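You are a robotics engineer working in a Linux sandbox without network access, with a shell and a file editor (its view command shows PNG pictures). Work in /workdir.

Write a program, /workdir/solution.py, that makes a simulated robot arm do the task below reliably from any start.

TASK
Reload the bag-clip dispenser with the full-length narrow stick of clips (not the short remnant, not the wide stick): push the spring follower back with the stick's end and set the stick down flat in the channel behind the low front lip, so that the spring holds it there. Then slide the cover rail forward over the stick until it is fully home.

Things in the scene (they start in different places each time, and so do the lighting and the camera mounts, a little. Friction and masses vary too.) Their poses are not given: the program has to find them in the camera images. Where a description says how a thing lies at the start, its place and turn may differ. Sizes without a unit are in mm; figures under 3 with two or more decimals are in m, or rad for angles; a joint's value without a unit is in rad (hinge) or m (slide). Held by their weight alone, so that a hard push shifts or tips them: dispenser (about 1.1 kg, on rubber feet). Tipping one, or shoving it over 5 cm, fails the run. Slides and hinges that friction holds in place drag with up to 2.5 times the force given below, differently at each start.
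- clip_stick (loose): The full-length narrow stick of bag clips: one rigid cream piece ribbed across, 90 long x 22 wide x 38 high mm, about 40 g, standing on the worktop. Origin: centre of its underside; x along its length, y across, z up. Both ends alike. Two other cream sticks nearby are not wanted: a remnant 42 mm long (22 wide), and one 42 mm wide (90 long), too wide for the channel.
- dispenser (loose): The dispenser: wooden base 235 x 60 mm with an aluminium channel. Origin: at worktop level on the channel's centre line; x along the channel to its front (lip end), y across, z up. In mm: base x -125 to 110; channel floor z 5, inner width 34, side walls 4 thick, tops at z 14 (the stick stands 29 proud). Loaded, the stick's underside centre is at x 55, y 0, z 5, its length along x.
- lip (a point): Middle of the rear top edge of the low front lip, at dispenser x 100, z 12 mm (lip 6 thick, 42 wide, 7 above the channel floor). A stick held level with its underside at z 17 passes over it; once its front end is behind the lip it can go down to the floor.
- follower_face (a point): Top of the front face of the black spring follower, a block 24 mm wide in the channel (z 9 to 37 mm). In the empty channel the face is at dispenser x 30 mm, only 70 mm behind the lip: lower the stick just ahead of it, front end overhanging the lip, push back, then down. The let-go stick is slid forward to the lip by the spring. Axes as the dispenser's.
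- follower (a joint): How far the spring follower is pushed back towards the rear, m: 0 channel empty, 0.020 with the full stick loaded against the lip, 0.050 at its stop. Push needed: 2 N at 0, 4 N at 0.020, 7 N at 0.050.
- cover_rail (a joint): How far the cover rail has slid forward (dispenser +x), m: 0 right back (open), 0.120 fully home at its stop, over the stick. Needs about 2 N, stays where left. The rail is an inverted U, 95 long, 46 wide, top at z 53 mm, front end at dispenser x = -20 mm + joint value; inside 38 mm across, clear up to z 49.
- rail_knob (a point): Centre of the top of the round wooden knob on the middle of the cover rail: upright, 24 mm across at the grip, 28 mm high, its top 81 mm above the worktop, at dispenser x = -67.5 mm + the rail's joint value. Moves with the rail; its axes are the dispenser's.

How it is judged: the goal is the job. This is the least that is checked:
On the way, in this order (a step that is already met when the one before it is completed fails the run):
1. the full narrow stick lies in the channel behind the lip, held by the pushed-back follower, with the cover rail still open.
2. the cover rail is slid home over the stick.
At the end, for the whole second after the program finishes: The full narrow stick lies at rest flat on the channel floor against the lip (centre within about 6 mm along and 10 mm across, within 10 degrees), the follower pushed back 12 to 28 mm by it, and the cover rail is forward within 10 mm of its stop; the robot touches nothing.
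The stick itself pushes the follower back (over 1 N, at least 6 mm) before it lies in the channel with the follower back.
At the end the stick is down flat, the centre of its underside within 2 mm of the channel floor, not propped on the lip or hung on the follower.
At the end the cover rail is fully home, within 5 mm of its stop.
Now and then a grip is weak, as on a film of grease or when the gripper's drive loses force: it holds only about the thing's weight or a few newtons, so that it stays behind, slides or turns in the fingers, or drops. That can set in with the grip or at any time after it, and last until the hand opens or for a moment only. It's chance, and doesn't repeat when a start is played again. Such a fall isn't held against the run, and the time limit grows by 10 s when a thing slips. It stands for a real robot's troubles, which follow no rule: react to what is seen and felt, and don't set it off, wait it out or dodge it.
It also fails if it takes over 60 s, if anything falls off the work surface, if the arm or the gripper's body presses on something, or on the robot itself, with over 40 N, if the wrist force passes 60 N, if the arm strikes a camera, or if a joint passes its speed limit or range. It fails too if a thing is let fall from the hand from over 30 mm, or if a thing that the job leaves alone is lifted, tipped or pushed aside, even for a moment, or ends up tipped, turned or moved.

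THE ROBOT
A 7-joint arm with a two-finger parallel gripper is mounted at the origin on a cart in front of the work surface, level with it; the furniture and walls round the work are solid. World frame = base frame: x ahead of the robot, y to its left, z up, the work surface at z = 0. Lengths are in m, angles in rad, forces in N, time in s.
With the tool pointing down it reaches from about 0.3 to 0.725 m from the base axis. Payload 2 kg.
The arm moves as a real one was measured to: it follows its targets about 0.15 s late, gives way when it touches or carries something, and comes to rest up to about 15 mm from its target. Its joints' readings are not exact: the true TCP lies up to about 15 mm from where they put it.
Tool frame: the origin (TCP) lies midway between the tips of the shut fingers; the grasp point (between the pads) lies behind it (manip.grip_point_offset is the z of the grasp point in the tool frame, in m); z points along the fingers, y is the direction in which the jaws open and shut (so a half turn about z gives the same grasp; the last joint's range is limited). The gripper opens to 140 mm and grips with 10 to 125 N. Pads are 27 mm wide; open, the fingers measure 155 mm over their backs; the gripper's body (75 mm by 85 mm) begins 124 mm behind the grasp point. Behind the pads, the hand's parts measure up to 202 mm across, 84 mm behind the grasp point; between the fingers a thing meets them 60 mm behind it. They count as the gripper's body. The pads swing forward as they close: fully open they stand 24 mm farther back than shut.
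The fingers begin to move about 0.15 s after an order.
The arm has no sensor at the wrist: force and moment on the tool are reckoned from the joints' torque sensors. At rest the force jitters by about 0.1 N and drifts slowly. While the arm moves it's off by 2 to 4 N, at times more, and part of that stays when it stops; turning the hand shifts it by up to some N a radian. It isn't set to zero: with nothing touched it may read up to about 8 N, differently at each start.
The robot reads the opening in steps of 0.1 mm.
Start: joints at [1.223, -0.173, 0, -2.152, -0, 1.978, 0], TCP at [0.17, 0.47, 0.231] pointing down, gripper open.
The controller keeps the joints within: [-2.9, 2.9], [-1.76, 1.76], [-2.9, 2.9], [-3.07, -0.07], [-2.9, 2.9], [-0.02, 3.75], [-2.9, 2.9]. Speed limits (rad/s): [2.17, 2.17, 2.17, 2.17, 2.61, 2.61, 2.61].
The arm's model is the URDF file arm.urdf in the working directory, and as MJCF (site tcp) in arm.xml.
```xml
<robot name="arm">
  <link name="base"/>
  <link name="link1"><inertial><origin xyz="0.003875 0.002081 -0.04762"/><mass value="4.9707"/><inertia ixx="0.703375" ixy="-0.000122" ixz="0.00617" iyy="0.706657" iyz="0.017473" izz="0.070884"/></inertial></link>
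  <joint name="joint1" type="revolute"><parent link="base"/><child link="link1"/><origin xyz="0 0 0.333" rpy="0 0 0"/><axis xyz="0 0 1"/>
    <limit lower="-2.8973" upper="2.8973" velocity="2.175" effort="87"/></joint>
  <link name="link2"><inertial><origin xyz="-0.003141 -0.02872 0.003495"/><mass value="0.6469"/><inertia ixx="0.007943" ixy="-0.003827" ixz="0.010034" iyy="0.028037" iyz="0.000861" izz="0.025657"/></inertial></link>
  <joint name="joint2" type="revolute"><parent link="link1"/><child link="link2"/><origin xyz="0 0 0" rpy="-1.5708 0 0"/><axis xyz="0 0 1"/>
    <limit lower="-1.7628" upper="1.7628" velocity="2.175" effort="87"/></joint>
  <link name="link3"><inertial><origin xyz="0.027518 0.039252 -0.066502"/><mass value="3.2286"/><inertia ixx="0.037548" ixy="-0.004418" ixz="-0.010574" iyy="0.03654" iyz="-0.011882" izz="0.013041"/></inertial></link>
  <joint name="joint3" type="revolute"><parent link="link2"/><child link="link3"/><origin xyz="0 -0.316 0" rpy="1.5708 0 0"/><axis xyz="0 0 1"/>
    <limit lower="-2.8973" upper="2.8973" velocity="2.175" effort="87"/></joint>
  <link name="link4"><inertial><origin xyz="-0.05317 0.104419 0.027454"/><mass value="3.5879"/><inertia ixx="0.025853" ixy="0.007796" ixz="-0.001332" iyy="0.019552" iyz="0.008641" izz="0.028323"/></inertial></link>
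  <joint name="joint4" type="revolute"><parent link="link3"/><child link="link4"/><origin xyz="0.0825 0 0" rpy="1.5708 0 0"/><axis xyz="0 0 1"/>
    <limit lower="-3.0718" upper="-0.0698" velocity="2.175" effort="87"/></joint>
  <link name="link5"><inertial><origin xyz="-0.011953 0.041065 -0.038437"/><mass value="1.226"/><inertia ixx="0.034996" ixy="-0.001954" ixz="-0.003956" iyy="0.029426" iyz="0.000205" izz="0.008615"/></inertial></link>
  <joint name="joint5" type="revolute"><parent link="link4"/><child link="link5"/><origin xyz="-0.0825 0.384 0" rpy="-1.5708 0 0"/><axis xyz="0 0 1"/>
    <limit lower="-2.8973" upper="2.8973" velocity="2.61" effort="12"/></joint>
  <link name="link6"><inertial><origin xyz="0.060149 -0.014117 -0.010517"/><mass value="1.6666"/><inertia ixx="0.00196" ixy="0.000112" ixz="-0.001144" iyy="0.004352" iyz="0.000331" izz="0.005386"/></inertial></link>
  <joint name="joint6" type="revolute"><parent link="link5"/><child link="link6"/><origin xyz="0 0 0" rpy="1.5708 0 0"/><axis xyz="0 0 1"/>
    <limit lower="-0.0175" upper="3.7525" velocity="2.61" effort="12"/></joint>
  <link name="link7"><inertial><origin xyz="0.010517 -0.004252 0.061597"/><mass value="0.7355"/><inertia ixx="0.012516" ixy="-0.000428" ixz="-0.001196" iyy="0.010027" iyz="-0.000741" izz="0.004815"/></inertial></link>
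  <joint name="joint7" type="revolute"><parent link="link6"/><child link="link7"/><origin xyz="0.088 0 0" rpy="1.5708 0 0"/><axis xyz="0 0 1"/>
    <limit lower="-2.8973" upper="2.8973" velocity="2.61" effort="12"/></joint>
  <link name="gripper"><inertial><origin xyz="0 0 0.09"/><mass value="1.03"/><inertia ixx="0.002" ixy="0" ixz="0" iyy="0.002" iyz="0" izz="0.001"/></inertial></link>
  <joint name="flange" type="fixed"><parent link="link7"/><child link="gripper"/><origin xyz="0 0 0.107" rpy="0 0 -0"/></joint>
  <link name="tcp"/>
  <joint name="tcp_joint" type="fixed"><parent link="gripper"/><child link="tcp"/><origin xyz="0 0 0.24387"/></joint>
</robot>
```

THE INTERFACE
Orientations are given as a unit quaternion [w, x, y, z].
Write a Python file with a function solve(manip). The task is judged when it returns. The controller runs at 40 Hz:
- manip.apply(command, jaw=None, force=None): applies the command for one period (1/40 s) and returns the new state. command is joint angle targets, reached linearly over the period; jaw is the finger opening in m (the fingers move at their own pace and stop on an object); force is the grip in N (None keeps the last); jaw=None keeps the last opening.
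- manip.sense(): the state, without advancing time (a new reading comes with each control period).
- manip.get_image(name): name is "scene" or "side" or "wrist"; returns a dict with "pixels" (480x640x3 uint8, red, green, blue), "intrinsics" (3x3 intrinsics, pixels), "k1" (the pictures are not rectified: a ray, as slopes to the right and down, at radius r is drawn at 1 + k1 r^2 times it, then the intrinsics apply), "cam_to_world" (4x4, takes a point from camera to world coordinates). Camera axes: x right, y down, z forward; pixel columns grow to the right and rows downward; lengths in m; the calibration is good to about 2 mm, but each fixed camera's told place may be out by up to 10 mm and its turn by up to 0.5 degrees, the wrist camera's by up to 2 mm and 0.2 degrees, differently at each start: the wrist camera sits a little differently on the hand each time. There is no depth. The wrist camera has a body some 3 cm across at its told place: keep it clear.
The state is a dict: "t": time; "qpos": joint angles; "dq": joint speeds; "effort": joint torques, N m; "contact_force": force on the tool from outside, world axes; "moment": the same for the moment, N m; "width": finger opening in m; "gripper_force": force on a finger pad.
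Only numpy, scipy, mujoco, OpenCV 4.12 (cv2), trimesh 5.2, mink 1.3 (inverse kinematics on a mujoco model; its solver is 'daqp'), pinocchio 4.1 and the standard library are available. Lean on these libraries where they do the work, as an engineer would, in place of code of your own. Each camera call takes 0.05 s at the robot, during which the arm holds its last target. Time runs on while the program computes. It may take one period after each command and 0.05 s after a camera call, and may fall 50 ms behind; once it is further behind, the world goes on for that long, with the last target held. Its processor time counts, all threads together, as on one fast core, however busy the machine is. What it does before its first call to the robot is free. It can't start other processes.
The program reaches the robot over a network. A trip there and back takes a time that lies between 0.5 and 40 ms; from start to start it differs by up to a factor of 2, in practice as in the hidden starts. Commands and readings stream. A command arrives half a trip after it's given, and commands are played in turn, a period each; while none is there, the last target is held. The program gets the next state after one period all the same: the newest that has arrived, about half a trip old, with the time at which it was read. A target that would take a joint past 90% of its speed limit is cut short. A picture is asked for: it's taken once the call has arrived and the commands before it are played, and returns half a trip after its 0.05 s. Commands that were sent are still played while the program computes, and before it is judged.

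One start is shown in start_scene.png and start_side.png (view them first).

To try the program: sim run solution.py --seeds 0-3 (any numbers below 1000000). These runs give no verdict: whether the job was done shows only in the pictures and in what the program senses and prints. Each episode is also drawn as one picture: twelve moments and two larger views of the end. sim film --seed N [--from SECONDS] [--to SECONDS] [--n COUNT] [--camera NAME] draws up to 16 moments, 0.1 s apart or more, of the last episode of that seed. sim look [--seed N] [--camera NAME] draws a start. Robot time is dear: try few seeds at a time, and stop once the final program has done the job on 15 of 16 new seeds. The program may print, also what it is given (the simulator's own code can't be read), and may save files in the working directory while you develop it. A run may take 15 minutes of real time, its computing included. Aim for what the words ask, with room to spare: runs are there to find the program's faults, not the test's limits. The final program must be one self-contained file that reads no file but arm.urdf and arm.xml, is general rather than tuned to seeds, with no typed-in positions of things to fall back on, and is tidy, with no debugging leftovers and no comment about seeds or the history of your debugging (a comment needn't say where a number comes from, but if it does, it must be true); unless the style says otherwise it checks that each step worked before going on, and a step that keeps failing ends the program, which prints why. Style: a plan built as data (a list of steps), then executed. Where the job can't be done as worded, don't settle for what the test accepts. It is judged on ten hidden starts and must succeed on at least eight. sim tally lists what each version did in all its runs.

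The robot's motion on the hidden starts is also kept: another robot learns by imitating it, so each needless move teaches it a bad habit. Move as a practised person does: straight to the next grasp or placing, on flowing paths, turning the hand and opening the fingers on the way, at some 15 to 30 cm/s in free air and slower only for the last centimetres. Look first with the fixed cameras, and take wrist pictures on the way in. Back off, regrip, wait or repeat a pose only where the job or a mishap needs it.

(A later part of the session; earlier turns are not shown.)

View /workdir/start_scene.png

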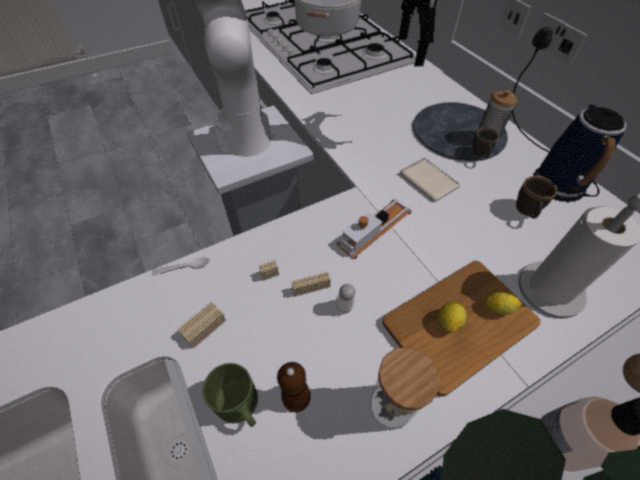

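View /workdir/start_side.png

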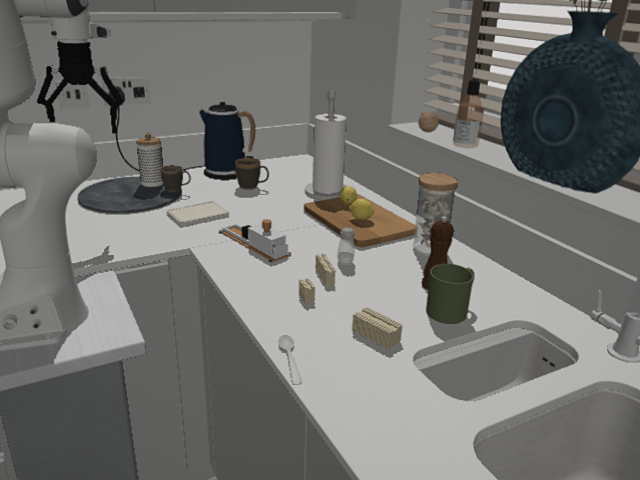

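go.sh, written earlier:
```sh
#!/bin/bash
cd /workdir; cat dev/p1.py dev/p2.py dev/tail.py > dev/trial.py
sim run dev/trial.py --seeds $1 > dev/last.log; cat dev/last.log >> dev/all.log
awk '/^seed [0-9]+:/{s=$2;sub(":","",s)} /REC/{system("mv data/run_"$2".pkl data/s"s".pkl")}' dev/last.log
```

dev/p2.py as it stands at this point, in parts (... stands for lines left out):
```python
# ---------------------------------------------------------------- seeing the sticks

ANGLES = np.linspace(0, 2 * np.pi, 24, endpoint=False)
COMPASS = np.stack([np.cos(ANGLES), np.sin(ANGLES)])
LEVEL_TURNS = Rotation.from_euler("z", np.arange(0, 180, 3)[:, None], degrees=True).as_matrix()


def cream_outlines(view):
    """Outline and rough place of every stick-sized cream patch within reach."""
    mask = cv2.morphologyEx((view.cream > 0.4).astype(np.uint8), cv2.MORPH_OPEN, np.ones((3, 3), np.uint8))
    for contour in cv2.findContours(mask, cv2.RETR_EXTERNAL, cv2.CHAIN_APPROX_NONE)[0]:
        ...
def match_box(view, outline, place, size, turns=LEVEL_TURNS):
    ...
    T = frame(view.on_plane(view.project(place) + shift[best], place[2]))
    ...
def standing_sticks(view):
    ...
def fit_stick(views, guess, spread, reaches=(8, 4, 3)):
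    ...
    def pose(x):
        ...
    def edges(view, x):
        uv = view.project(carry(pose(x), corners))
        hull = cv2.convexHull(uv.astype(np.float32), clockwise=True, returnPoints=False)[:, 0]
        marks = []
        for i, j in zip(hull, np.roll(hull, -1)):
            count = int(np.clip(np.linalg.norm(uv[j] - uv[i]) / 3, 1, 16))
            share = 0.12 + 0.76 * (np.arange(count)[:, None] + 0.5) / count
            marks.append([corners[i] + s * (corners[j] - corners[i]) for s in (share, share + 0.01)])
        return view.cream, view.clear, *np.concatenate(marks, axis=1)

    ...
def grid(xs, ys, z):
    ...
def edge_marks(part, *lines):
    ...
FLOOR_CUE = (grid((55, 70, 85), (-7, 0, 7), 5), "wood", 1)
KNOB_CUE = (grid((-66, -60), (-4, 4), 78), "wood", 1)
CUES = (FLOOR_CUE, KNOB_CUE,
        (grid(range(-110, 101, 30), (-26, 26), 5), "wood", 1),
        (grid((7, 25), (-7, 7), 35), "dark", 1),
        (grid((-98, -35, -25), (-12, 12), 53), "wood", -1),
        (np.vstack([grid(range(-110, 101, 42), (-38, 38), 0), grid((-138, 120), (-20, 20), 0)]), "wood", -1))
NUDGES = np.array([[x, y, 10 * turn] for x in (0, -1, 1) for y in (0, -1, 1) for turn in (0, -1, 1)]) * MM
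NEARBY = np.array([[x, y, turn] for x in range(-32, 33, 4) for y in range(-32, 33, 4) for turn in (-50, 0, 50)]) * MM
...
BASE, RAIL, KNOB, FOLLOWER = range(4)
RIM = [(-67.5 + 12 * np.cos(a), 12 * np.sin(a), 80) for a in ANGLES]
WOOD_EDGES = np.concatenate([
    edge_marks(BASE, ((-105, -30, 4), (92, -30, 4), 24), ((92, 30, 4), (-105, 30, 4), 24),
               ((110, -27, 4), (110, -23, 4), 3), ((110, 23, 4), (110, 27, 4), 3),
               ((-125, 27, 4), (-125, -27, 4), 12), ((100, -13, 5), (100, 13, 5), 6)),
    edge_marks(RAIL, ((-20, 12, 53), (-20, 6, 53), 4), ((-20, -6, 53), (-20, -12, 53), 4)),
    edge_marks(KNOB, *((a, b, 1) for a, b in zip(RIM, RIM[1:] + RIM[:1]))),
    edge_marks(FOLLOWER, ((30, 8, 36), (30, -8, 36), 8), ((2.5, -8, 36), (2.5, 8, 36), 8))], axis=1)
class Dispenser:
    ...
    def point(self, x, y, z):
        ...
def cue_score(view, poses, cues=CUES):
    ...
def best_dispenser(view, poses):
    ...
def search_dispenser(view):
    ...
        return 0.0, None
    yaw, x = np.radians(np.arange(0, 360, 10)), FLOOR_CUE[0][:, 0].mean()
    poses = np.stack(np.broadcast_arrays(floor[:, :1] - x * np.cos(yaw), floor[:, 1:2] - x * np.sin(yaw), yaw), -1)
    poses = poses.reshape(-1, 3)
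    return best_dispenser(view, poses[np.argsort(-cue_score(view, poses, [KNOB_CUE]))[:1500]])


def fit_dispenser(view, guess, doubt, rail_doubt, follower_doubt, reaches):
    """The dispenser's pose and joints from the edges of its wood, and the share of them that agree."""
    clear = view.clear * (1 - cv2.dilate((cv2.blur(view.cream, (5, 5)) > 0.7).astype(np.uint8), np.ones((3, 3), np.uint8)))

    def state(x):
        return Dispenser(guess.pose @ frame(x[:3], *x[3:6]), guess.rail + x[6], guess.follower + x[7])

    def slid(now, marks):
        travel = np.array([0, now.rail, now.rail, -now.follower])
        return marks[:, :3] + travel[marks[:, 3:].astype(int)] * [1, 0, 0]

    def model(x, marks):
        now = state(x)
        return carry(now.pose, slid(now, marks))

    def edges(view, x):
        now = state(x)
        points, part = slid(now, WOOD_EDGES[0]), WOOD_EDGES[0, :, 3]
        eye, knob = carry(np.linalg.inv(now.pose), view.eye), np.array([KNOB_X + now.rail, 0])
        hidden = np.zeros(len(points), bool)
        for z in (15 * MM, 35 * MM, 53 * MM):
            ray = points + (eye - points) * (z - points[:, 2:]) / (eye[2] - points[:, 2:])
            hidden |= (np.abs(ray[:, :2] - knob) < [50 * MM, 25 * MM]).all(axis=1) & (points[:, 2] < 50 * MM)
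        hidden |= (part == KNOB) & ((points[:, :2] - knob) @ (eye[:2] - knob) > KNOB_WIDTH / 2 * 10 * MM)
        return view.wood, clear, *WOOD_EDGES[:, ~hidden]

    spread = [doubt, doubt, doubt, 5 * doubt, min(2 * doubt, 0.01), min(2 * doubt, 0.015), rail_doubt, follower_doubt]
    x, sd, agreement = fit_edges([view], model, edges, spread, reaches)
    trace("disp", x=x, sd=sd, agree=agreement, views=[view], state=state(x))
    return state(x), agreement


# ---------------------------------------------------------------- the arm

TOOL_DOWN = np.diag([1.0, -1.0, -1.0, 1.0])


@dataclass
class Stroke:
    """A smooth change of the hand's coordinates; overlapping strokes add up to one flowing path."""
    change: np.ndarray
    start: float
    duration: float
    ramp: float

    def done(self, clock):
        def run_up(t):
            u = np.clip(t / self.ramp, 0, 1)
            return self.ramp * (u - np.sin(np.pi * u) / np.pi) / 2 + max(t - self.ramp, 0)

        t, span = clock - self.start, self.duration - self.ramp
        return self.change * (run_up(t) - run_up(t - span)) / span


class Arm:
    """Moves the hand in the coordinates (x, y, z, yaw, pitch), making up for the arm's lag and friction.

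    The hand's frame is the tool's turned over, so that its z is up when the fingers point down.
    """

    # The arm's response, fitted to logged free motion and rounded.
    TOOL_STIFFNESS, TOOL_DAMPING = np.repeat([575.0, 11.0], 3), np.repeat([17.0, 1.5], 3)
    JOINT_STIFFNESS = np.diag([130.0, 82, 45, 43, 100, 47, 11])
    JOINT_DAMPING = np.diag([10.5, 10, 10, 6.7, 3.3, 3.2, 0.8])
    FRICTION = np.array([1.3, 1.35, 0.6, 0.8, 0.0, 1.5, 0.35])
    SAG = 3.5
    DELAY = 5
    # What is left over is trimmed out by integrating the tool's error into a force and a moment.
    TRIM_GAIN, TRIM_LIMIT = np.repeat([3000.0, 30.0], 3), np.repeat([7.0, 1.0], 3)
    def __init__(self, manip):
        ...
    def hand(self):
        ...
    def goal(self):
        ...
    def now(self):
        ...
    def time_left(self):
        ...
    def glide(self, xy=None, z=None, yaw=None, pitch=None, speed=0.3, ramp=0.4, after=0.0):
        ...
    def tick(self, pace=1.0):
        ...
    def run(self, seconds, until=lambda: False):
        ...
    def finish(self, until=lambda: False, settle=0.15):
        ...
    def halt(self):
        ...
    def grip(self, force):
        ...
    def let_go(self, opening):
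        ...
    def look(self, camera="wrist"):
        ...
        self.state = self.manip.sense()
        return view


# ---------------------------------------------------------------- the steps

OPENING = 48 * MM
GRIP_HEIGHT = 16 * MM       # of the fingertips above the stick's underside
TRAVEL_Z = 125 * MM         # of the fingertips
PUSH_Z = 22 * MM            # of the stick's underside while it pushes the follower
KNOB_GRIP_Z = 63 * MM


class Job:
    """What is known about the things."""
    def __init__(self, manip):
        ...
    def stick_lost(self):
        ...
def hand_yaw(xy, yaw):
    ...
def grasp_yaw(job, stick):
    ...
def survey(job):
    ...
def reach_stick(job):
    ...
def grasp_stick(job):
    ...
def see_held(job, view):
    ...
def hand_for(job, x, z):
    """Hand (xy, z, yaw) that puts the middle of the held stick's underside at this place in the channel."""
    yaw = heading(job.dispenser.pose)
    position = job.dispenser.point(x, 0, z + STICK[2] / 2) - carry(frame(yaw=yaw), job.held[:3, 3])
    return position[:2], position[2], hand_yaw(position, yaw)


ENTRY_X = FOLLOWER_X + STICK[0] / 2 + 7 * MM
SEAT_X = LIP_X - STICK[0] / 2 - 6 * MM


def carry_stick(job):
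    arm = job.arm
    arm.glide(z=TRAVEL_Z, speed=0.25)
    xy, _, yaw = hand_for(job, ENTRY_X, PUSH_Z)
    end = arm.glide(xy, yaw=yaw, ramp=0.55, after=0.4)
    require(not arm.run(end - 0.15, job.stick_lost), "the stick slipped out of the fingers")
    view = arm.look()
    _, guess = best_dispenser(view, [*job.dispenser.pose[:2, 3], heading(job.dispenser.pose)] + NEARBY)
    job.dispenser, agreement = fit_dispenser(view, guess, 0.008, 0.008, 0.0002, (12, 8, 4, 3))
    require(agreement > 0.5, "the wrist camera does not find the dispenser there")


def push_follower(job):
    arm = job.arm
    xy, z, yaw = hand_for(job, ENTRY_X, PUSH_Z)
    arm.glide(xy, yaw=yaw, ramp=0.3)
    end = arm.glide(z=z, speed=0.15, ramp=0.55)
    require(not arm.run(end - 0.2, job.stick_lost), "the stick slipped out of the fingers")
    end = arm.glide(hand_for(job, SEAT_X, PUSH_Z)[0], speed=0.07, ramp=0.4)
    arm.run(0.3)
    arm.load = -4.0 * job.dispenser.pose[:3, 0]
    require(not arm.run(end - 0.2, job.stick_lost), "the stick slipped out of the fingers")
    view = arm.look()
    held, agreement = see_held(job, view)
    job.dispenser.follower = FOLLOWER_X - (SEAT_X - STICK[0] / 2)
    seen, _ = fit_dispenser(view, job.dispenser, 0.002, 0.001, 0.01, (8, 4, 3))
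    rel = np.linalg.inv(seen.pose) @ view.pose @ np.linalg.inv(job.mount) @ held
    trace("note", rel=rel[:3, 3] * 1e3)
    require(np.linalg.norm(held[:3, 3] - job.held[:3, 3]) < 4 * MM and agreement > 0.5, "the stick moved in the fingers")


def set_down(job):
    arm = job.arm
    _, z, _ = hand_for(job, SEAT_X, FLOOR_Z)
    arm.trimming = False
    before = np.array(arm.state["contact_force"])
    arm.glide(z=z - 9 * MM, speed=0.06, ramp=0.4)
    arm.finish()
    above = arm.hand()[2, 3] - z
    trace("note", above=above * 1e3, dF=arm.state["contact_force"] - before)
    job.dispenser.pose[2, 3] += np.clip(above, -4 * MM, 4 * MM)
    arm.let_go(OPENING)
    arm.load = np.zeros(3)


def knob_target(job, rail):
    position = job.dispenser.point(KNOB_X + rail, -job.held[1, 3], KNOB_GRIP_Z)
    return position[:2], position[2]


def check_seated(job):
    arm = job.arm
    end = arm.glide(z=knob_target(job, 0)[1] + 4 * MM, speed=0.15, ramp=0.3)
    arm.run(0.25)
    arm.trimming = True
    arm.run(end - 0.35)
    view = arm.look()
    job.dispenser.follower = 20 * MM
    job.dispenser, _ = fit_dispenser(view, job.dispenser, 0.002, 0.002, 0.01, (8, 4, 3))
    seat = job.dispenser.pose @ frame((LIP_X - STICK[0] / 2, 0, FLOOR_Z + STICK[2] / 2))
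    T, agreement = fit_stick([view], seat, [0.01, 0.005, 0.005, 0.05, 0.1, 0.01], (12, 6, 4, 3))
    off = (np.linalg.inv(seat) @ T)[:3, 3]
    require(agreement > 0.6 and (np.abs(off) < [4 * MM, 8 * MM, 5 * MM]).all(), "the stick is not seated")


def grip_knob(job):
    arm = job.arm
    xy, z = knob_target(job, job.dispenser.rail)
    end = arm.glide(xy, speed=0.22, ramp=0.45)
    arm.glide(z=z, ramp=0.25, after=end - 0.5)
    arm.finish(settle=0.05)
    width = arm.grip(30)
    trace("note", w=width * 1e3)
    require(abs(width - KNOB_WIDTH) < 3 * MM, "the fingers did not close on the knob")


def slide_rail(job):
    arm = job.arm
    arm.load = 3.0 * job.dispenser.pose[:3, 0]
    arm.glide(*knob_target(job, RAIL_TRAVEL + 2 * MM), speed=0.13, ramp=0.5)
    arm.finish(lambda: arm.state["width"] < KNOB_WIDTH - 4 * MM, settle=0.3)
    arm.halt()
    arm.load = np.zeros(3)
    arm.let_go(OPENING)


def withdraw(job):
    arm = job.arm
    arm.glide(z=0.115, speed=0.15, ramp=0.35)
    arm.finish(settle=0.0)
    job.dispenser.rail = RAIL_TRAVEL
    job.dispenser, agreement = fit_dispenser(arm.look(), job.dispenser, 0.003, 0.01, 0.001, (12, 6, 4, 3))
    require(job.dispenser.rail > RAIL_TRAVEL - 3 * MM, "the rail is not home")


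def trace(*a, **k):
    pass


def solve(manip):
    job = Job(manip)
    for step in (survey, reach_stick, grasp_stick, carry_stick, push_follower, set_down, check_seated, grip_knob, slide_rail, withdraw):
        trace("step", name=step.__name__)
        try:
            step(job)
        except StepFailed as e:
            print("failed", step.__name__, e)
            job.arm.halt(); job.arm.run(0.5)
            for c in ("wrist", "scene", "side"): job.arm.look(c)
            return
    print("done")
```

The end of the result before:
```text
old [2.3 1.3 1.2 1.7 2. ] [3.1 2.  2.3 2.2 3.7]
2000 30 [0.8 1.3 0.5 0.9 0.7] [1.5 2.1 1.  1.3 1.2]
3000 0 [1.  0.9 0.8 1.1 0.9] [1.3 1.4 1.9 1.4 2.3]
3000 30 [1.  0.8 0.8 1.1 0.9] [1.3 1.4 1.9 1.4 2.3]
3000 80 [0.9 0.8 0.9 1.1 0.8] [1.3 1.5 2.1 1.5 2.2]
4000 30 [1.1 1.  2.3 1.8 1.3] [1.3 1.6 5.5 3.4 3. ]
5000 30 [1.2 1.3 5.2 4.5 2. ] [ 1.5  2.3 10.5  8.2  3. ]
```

```bash
cd /workdir/dev; python - <<'E'
s=open('p2.py').read()
s=s.replace('[3000.0, 30.0]','[2200.0, 30.0]')
s=s.replace('''        return view.cream, view.clear, *np.concatenate(marks, axis=1)
''','''        marks = np.concatenate(marks, axis=1)
        marks[..., 2] -= GROOVE_DEPTH * ((np.abs(marks[0, :, 1]) < GROOVE_WIDTH / 2) & (marks[0, :, 2] > 0))
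        return view.cream, view.clear, *marks
''')
s=s.replace("LEVEL_TURNS = Rot","GROOVE_WIDTH, GROOVE_DEPTH = 8 * MM, 2.5 * MM\nLEVEL_TURNS = Rot")
s=s.replace("def fit_dispenser(view, guess, doubt, rail_doubt, follower_doubt, reaches):","def fit_dispenser(view, guess, doubt, rail_doubt=1e-4, reaches=(12, 8, 4, 3)):")
s=s.replace("guess.follower + x[7])","guess.follower)").replace(", rail_doubt, follower_doubt]",", rail_doubt]")
s=s.replace("[doubt, doubt, doubt, 5 * doubt, min(2 * doubt, 0.01), min(2 * doubt, 0.015), rail_doubt]","[doubt, doubt, 0.6 * doubt, 5 * doubt, 0.005, 0.01, rail_doubt]")
s=s.replace("        return view.wood, clear, *WOOD","        hidden |= (part == FOLLOWER) & (now.follower > 0)\n        return view.wood, clear, *WOOD")
s=s.replace("GRIP_HEIGHT = 16","GRIP_HEIGHT = 20").replace("TRAVEL_Z = 125","TRAVEL_Z = 128")
a=s.index('ENTRY_X =');
s=s[:a]+'''ENTRY_X = FOLLOWER_X + STICK[0] / 2 + 7 * MM
SEAT_X = LIP_X - STICK[0] / 2 - 5 * MM


def check_grip(job, view):
    held, agreement = see_held(job, view)
    moved = np.linalg.inv(job.held) @ held
    require(agreement > 0.5 and np.abs(carry(moved, UNIT_BOX * STICK) - UNIT_BOX * STICK).max() < 5 * MM, "the stick moved in the fingers")


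def stick_in_channel(job, view):
    return (np.linalg.inv(job.dispenser.pose) @ view.pose @ np.linalg.inv(job.mount) @ job.held)[:3, 3]


def carry_stick(job):
    arm = job.arm
    arm.glide(z=TRAVEL_Z, speed=0.25)
    xy, _, yaw = hand_for(job, ENTRY_X, PUSH_Z)
    end = arm.glide(xy, yaw=yaw, ramp=0.55, after=0.35)
    require(not arm.run(end - 0.15, job.stick_lost), "the stick slipped out of the fingers")
    view = arm.look()
    _, guess = best_dispenser(view, [*job.dispenser.pose[:2, 3], heading(job.dispenser.pose)] + NEARBY)
    job.dispenser, agreement = fit_dispenser(view, guess, 0.008, 0.008)
    require(agreement > 0.5, "the wrist camera does not find the dispenser there")
    check_grip(job, view)


def lower_stick(job):
    arm = job.arm
    xy, z, yaw = hand_for(job, ENTRY_X, PUSH_Z)
    arm.glide(xy, yaw=yaw, ramp=0.3)
    end = arm.glide(z=z, speed=0.17, ramp=0.5)
    require(not arm.run(end, job.stick_lost), "the stick slipped out of the fingers")
    view = arm.look()
    job.dispenser, agreement = fit_dispenser(view, job.dispenser, 0.004)
    trace("note", rel=stick_in_channel(job, view) * 1e3)
    check_grip(job, view)


def push_follower(job):
    arm = job.arm
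    xy, z, yaw = hand_for(job, SEAT_X, PUSH_Z)
    end = arm.glide(xy, z, yaw, speed=0.027, ramp=0.25)
    arm.run(0.35)
    arm.load = -3.0 * job.dispenser.pose[:3, 0]
    require(not arm.run(end - 0.3, job.stick_lost), "the stick slipped out of the fingers")
    view = arm.look()
    job.dispenser.follower = FOLLOWER_X - (SEAT_X - STICK[0] / 2)
    job.dispenser, _ = fit_dispenser(view, job.dispenser, 0.004)
    trace("note", rel=stick_in_channel(job, view) * 1e3)
    check_grip(job, view)


def set_down(job):
    arm = job.arm
    xy, z, _ = hand_for(job, SEAT_X, FLOOR_Z)
    arm.pressing = True
    before = np.array(arm.state["contact_force"])
    arm.glide(xy, ramp=0.2)
    end = arm.glide(z=z - 8 * MM, speed=0.035, ramp=0.3)
    arm.run(end)
    z0 = arm.hand()[2, 3]
    arm.force = 12
    arm.run(0.25)
    view = arm.look()
    above = arm.hand()[2, 3] - z
    trace("note", above=above * 1e3, sank=(z0 - arm.hand()[2, 3]) * 1e3, dF=arm.state["contact_force"] - before, rel=stick_in_channel(job, view) * 1e3)
    check_grip(job, view)
    job.dispenser.pose[2, 3] += np.clip(above, -4 * MM, 4 * MM) / 2


def knob_target(job, rail):
    position = job.dispenser.point(KNOB_X + rail, -job.held[1, 3], KNOB_GRIP_Z)
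    return position[:2], position[2]


def check_seated(job):
    arm = job.arm
    arm.jaw = OPENING
    arm.run(0.05)
    arm.load = np.zeros(3)
    end = arm.glide(z=knob_target(job, 0)[1] + 4 * MM, speed=0.15, ramp=0.35)
    arm.run(0.35)
    arm.pressing = False
    arm.run(end - 0.45)
    view = arm.look()
    job.dispenser, _ = fit_dispenser(view, job.dispenser, 0.004, 0.001)
    seat = job.dispenser.pose @ frame((LIP_X - STICK[0] / 2, 0, FLOOR_Z + STICK[2] / 2))
    T, agreement = fit_stick([view], seat, [0.01, 0.005, 0.005, 0.05, 0.02, 0.01], (12, 6, 4, 3))
    off = (np.linalg.inv(seat) @ T)[:3, 3]
    require(agreement > 0.6 and (np.abs(off) < [4 * MM, 8 * MM, 5 * MM]).all(), "the stick is not seated")


def grip_knob(job):
    arm = job.arm
    xy, z = knob_target(job, job.dispenser.rail)
    end = arm.glide(xy, speed=0.22, ramp=0.45)
    arm.glide(z=z, ramp=0.25, after=end - 0.5)
    arm.finish(settle=0.05)
    width = arm.grip(30)
    trace("note", w=width * 1e3)
    require(abs(width - KNOB_WIDTH) < 4 * MM, "the fingers did not close on the knob")


def slide_rail(job):
    arm = job.arm
    arm.load = 2.5 * job.dispenser.pose[:3, 0]
    arm.glide(*knob_target(job, RAIL_TRAVEL + 1 * MM), speed=0.09, ramp=0.5)
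    arm.finish(lambda: arm.state["width"] < KNOB_WIDTH - 6 * MM, settle=0.2)
    arm.halt()
    arm.load = np.zeros(3)
    arm.let_go(OPENING)


def withdraw(job):
    arm = job.arm
    arm.glide(z=0.115, speed=0.15, ramp=0.35)
    arm.finish(settle=0.0)
    job.dispenser.rail = RAIL_TRAVEL
    job.dispenser, agreement = fit_dispenser(arm.look(), job.dispenser, 0.005, 0.01)
    require(job.dispenser.rail > RAIL_TRAVEL - 3 * MM, "the rail is not home")


def trace(*a, **k):
    pass


def solve(manip):
    job = Job(manip)
    for step in (survey, reach_stick, grasp_stick, carry_stick, lower_stick, push_follower, set_down, check_seated, grip_knob, slide_rail, withdraw):
        trace("step", name=step.__name__)
        try:
            step(job)
        except StepFailed as e:
            print("failed", step.__name__, e)
            job.arm.halt(); job.arm.run(0.3)
            for c in ("wrist", "scene", "side"): job.arm.look(c)
            job.arm.let_go(0.06); job.arm.load=np.zeros(3); job.arm.glide(z=0.13); job.arm.finish()
            for c in ("wrist", "scene", "side"): job.arm.look(c)
            return
    print("done")
'''
open('p2.py','w').write(s)
E
cd ..; dev/go.sh 0-5; grep -v 'drawn' dev/last.log; cd dev; python show.py p 0 1 2
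```

View /workdir/pics/a.png

```text
seed 0: ran (14.62 s, 0.06 s of it while the program computed)
  peaks (forces smoothed over 0.04 s; joint_speed as a share of its limit): {'wrist_N': 10.54, 'joint_speed': 0.34}
  printed:
    0.00 survey
    0.17 reach_stick
          stick#2 1.00 [ -0.7   0.1   0.9 -17.    0.3  -0.6] sd [ 0.5  0.3  1.8 10.7  9.9  9.8]
    3.01 grasp_stick
          stick#3 1.00 [ 3.3  0.3  1.4  1.8  0.8 -0.4] sd [0.3 0.3 0.8 7.3 9.7 4.8]
          {'held': '[2.5 0.3 1.2]', 'centre': '[-0.8  0.  -0.2]', 'w': '19.8'}
    4.50 carry_stick
          disp#4 0.99 [ -3.3   2.9   4.6   5.9   0.9 -15.2   5. ] sd [0.4 0.2 1.4 3.3 4.7 5.1 0.6] [505.   67.1   4.6] rail 9.0 fol 0.0
          stick#4 1.00 [ 0.1 -0.1  0.4  0.8 18.7 -0.9] sd [ 0.5  0.3  0.9  4.5 37.3  4.7]
    6.29 lower_stick
          disp#5 0.97 [ 2.7  1.7  0.4  6.3  0.4 -1.   0. ] sd [0.3 0.2 1.2 3.3 4.9 6.8 0.1] [504.5  70.3   5. ] rail 9.0 fol 0.0
          {'rel': '[80.2 -2.  39.7]'}
          stick#5 0.97 [ 0.  -0.1  0.6  1.1 15.1 -1.1] sd [ 0.5  0.3  0.9  4.5 38.8  4.8]
    7.39 push_follower
          disp#6 0.86 [-0.3  0.3  0.4 -0.7  0.1 -3.8 -0. ] sd [0.5 0.2 1.2 3.6 4.9 4.5 0.1] [504.1  70.2   5.4] rail 9.0 fol 25.0
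          {'rel': '[51.3 -2.2 39.9]'}
          stick#6 0.94 [  0.1  -0.1  -0.   -0.  -22.2  -0.6] sd [ 0.6  0.3  1.   4.6 34.9  4.8]
    8.87 set_down
          {'above': '-4.', 'sank': '-0.', 'dF': '[-3.1 -2.6  4.1]', 'rel': '[48.5  1.7 20. ]'}
          stick#7 0.62 [-0.2 -0.   1.4  1.  49.6 -1.1] sd [ 1.1  0.3  2.4  4.6 63.1  4.8]
    10.21 check_seated
          disp#8 0.87 [-0.9 -0.5  0.7  0.1  0.5 -2.2  0.1] sd [0.6 0.2 1.1 3.7 4.7 4.7 0.8] [504.2  69.2   4.1] rail 9.1 fol 25.0
          stick#8 0.97 [ 4.   2.  -8.8 -1.9 -8.6 -6. ] sd [ 0.6  0.2  1.4  7.5 19.   7.7]
    failed check_seated the stick is not seated
    REC 4476144892
seed 1: ran (15.37 s)
  peaks (forces smoothed over 0.04 s; joint_speed as a share of its limit): {'wrist_N': 10.1, 'joint_speed': 0.42}
  printed:
    0.00 survey
    0.16 reach_stick
          stick#2 1.00 [ 0.3  0.1 -1.1 13.9 -0.4 -1.5] sd [0.5 0.2 1.8 7.9 9.9 7.7]
    3.19 grasp_stick
          stick#3 0.97 [-0.6 -1.6  2.3  1.6  1.  -0.9] sd [0.3 0.3 0.8 7.4 9.6 4.7]
          {'held': '[-1.9 -1.6  1.4]', 'centre': '[-1.3 -0.  -0.9]', 'w': '19.9'}
    4.68 carry_stick
          disp#4 0.99 [-3.5  2.1  3.8 23.5  0.9 -8.6  2.7] sd [0.4 0.2 1.5 3.5 4.8 5.6 0.6] [535.1 200.2   3.8] rail 6.7 fol 0.0
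          stick#4 0.72 [-0.4 -0.1  2.6  0.2 -8.  -0.8] sd [ 0.5  0.3  3.5  4.5 33.1  4.9]
    8.17 lower_stick
          disp#5 0.96 [ 3.3 -0.1  0.1  5.8  0.3  0.5  0. ] sd [ 0.3  0.2  1.2  3.3  4.9 10.   0.1] [534.1 203.3   3.9] rail 6.7 fol 0.0
          {'rel': '[78.3  1.3 39.5]'}
          stick#5 0.97 [-0.   0.   0.5  0.5  7.1 -0.7] sd [ 0.5  0.2  0.9  4.6 32.7  4.7]
    9.25 push_follower
          disp#6 0.84 [-0.7  0.2  0.7 -1.   0.1 -5.8 -0. ] sd [0.6 0.2 1.3 3.4 4.9 4.6 0.1] [534.2 202.6   4.6] rail 6.7 fol 25.0
          {'rel': '[50.4 -1.2 39.6]'}
          stick#6 0.97 [  0.1  -0.    0.3   0.3 -28.2  -0.8] sd [ 0.6  0.3  1.1  4.8 35.9  4.8]
    10.72 set_down
          {'above': '-1.8', 'sank': '-0.', 'dF': '[-2.7 -1.5  7.5]', 'rel': '[49.2  0.9 21.9]'}
          stick#7 0.92 [   0.2    0.    -0.4   -0.3 -107.5   -1. ] sd [ 0.6  0.3  1.2  4.7 33.5  4.7]
    failed set_down the stick moved in the fingers
    REC 4479070857
seed 2: ran (13.52 s, 0.05 s of it while the program computed)
  peaks (forces smoothed over 0.04 s; joint_speed as a share of its limit): {'wrist_N': 8.77, 'joint_speed': 0.49}
  printed:
    0.00 survey
    0.17 reach_stick
          stick#2 0.96 [-0.1 -0.1 -0.6 31.8 -0.   7.3] sd [0.3 0.3 1.6 9.1 9.8 8. ]
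    2.83 grasp_stick
          stick#3 0.97 [ 2.9  0.5  1.9 -2.1  1.3  0.8] sd [0.3 0.3 0.8 6.9 9.7 4.8]
          {'held': '[4.  0.5 1.2]', 'centre': '[ 1.1  0.  -0.7]', 'w': '19.9'}
    4.33 carry_stick
          disp#4 0.99 [  0.6   2.2   3.3  21.2   0.8 -11.6  -3.5] sd [0.4 0.2 1.5 3.9 4.7 5.8 0.6] [539.8 155.3   3.3] rail 0.5 fol 0.0
          stick#4 0.94 [ 0.3 -0.1  0.7  0.7 45.3 -0. ] sd [ 0.6  0.3  0.9  4.4 46.3  4.7]
    6.22 lower_stick
          disp#5 0.98 [ 2.2  0.9 -0.1  8.1  0.4  0.6  0. ] sd [ 0.3  0.2  1.2  3.5  4.9 10.   0.1] [539.6 157.7   3.2] rail 0.5 fol 0.0
          {'rel': '[79.5 -0.9 39.9]'}
          stick#5 1.00 [ 0.4  0.1  0.4 -0.  48.5  0.2] sd [ 0.5  0.3  0.9  4.4 39.6  4.8]
    7.32 push_follower
          disp#6 0.86 [-0.5  0.2  0.6 -1.5  0.2 -6.9 -0. ] sd [0.5 0.2 1.2 3.6 4.9 4.7 0.1] [539.2 157.3   3.8] rail 0.5 fol 25.0
          {'rel': '[52.2 -2.8 39.8]'}
          stick#6 0.94 [ 0.6  0.1 -0.4 -0.5  5.1  0.5] sd [ 0.6  0.3  1.   4.6 41.2  4.8]
    8.82 set_down
          {'above': '-2.6', 'sank': '-0.1', 'dF': '[-4.   1.6  4.7]', 'rel': '[48.6  1.4 21.3]'}
          stick#7 0.94 [  2.2   0.8  -3.9  -1.4 -92.4   0.1] sd [ 0.6  0.3  1.3  4.6 30.5  4.8]
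    failed set_down the stick moved in the fingers
    REC 4479807202
seed 3: ran (15.82 s)
  peaks (forces smoothed over 0.04 s; joint_speed as a share of its limit): {'wrist_N': 9.14, 'joint_speed': 0.41}
  printed:
    0.00 survey
    0.14 reach_stick
          stick#2 1.00 [ 0.8 -0.1  0.   5.6 -0.3  0.8] sd [ 0.6  0.3  1.8 10.3  9.9  9.8]
    3.12 grasp_stick
          stick#3 1.00 [-0.5 -0.3  1.8 -0.4  1.3 -0.6] sd [0.3 0.3 0.8 7.3 9.6 4.7]
          {'held': '[-1.9 -0.3  1. ]', 'centre': '[-1.4  0.  -0.8]', 'w': '19.8'}
    4.61 carry_stick
          disp#4 1.00 [  2.5   2.7   5.2   1.8   0.9 -10.4   5.8] sd [0.4 0.2 1.5 4.1 4.7 5.7 0.6] [578.7 121.8   5.2] rail 9.8 fol 0.0
          stick#4 0.95 [-0.1  0.   0.3  0.2 -7.9 -0.8] sd [ 0.5  0.3  1.   4.6 32.4  4.8]
    7.69 lower_stick
          disp#5 0.96 [3.1 0.4 0.4 6.  0.3 0.7 0. ] sd [ 0.3  0.2  1.3  3.4  4.9 10.   0.1] [578.1 124.9   5.6] rail 9.8 fol 0.0
          {'rel': '[78.1  0.9 39.5]'}
          stick#5 0.97 [ 0.  -0.   0.2  0.2 -1.7 -0.9] sd [ 0.6  0.3  1.   4.6 36.7  4.7]
    8.77 push_follower
          disp#6 0.86 [-6.5  1.1  0.9 -0.6 -0.5 -4.2 -0. ] sd [0.5 0.2 1.2 3.5 4.9 4.6 0.1] [577.4 118.4   6.5] rail 9.8 fol 25.0
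          {'rel': '[55.4 -2.  39.3]'}
          stick#6 0.89 [  0.2  -0.    0.    0.3 -12.3  -0.8] sd [ 0.6  0.3  1.   4.6 34.7  4.8]
    10.22 set_down
          {'above': '-2.6', 'sank': '-0.1', 'dF': '[-3.3  0.2  5.2]', 'rel': '[48.8  2.2 21.1]'}
          stick#7 0.95 [  0.3   0.1  -0.6  -0.2 -94.4  -1.1] sd [ 0.6  0.3  1.2  4.7 27.7  4.7]
    11.53 check_seated
          disp#8 0.88 [-2.1  0.2 -0.3 -0.2  1.2 -1.3  0.4] sd [0.5 0.2 1.1 3.1 4.7 4.7 0.8] [577.3 116.3   4.9] rail 10.3 fol 25.0
          stick#8 0.95 [ 3.7  2.9 -8.3  3.9 -8.2 -4.9] sd [ 0.5  0.2  1.4  7.4 19.1  7.4]
    failed check_seated the stick is not seated
    REC 4483635654
seed 4: ran (14.14 s)
  peaks (forces smoothed over 0.04 s; joint_speed as a share of its limit): {'wrist_N': 9.57, 'joint_speed': 0.35}
  printed:
    0.00 survey
    0.16 reach_stick
          stick#2 0.98 [ 0.  -0.1 -1.8 -5.4 -0.3  0.6] sd [0.6 0.3 1.8 8.6 9.9 9.7]
    3.09 grasp_stick
          stick#3 0.95 [ 0.8 -0.3  2.3  1.3  1.8  0.2] sd [0.3 0.3 0.8 7.2 9.8 4.7]
          {'held': '[-0.1 -0.3  1.4]', 'centre': '[-1.   0.  -0.9]', 'w': '19.9'}
    4.61 carry_stick
          disp#4 1.00 [ -3.9   2.7   3.    6.4   0.2 -14.5  -1.6] sd [0.3 0.2 1.3 3.2 4.6 5.2 0.6] [607.3 134.1   3. ] rail 2.4 fol 0.0
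          stick#4 0.97 [ 0.2 -0.2  0.1  1.   9.3 -1.3] sd [ 0.6  0.3  0.9  4.5 36.4  4.7]
    6.92 lower_stick
          disp#5 0.98 [ 2.6  1.7 -0.1  5.1  0.3  0.5  0. ] sd [ 0.3  0.2  1.1  3.5  4.9 10.   0.1] [606.6 137.1   2.9] rail 2.4 fol 0.0
          {'rel': '[79.1 -1.4 40.1]'}
          stick#5 0.97 [ 0.  -0.1  0.2  0.3 -4.4 -1.1] sd [ 0.6  0.3  1.   4.5 37.6  4.7]
    8.01 push_follower
          disp#6 0.86 [-0.4  0.1  0.8 -0.6  0.2 -6.6 -0. ] sd [0.5 0.2 1.2 3.5 4.9 4.6 0.1] [606.3 136.7   3.6] rail 2.4 fol 25.0
          {'rel': '[51.8 -2.2 39.4]'}
          stick#6 0.95 [  0.2  -0.2  -0.5   0.4 -41.3  -1.1] sd [ 0.6  0.3  1.1  4.6 34.7  4.8]
    9.49 set_down
          {'above': '-2.1', 'sank': '-0.1', 'dF': '[-3.4 -1.   4.3]', 'rel': '[48.   2.9 21.7]'}
          stick#7 0.95 [   0.9    0.    -2.2   -0.1 -111.    -1.2] sd [ 0.6  0.3  1.1  4.6 31.4  4.8]
    failed set_down the stick moved in the fingers
    REC 4503941544
seed 5: ran (13.99 s)
  peaks (forces smoothed over 0.04 s; joint_speed as a share of its limit): {'wrist_N': 9.29, 'joint_speed': 0.37}
  printed:
    0.00 survey
    0.15 reach_stick
          stick#2 0.91 [ -0.1   9.4   0.1 -17.7  -0.3   0.6] sd [ 0.6  0.3  1.8 12.6  9.9  9.9]
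    3.18 grasp_stick
          stick#3 0.91 [ 1.7  0.4  1.9 -1.8  1.4  0.7] sd [0.3 0.3 0.9 7.7 9.8 4.8]
          {'held': '[1.3 0.4 0.7]', 'centre': '[-0.4  0.  -1.2]', 'w': '19.9'}
    4.64 carry_stick
          disp#4 0.99 [  2.5   1.3   2.6  -7.1   1.2 -12.1  -5.1] sd [0.4 0.2 1.6 3.8 4.8 5.8 0.6] [561.4 188.1   2.6] rail -1.1 fol 0.0
          stick#4 0.97 [ 0.2 -0.   0.1  0.9 11.3 -0.6] sd [ 0.6  0.3  0.9  4.5 38.2  4.8]
    6.90 lower_stick
          disp#5 0.96 [ 2.8  1.3 -0.   6.2  0.5  0.6  0. ] sd [ 0.3  0.2  1.2  3.6  4.9 10.   0.1] [560.8 191.2   2.5] rail -1.1 fol 0.0
          {'rel': '[78.4 -0.5 40.3]'}
          stick#5 1.00 [ 0.2  0.  -0.1 -0.1 -3.3  0.2] sd [ 0.6  0.3  0.9  4.4 42.9  4.8]
    7.97 push_follower
          disp#6 0.96 [-5.2  1.2  1.3  0.2 -0.1 -5.4 -0. ] sd [0.4 0.2 1.1 3.5 5.  4.7 0.1] [558.6 186.3   3.8] rail -1.1 fol 25.0
          {'rel': '[55.1 -2.  38.5]'}
          stick#6 0.91 [  0.3   0.   -0.5  -0.3 -25.7  -0.2] sd [ 0.6  0.3  1.   4.6 32.9  4.8]
    9.43 set_down
          {'above': '-2.', 'sank': '-0.1', 'dF': '[-1.1 -0.8  5.4]', 'rel': '[48.7  1.8 21.6]'}
          stick#7 0.91 [   1.     0.4   -2.3   -1.3 -109.4    0.2] sd [ 0.7  0.3  1.4  4.7 32.2  4.9]
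    failed set_down the stick moved in the fingers
    REC 4507975108
6 run
```

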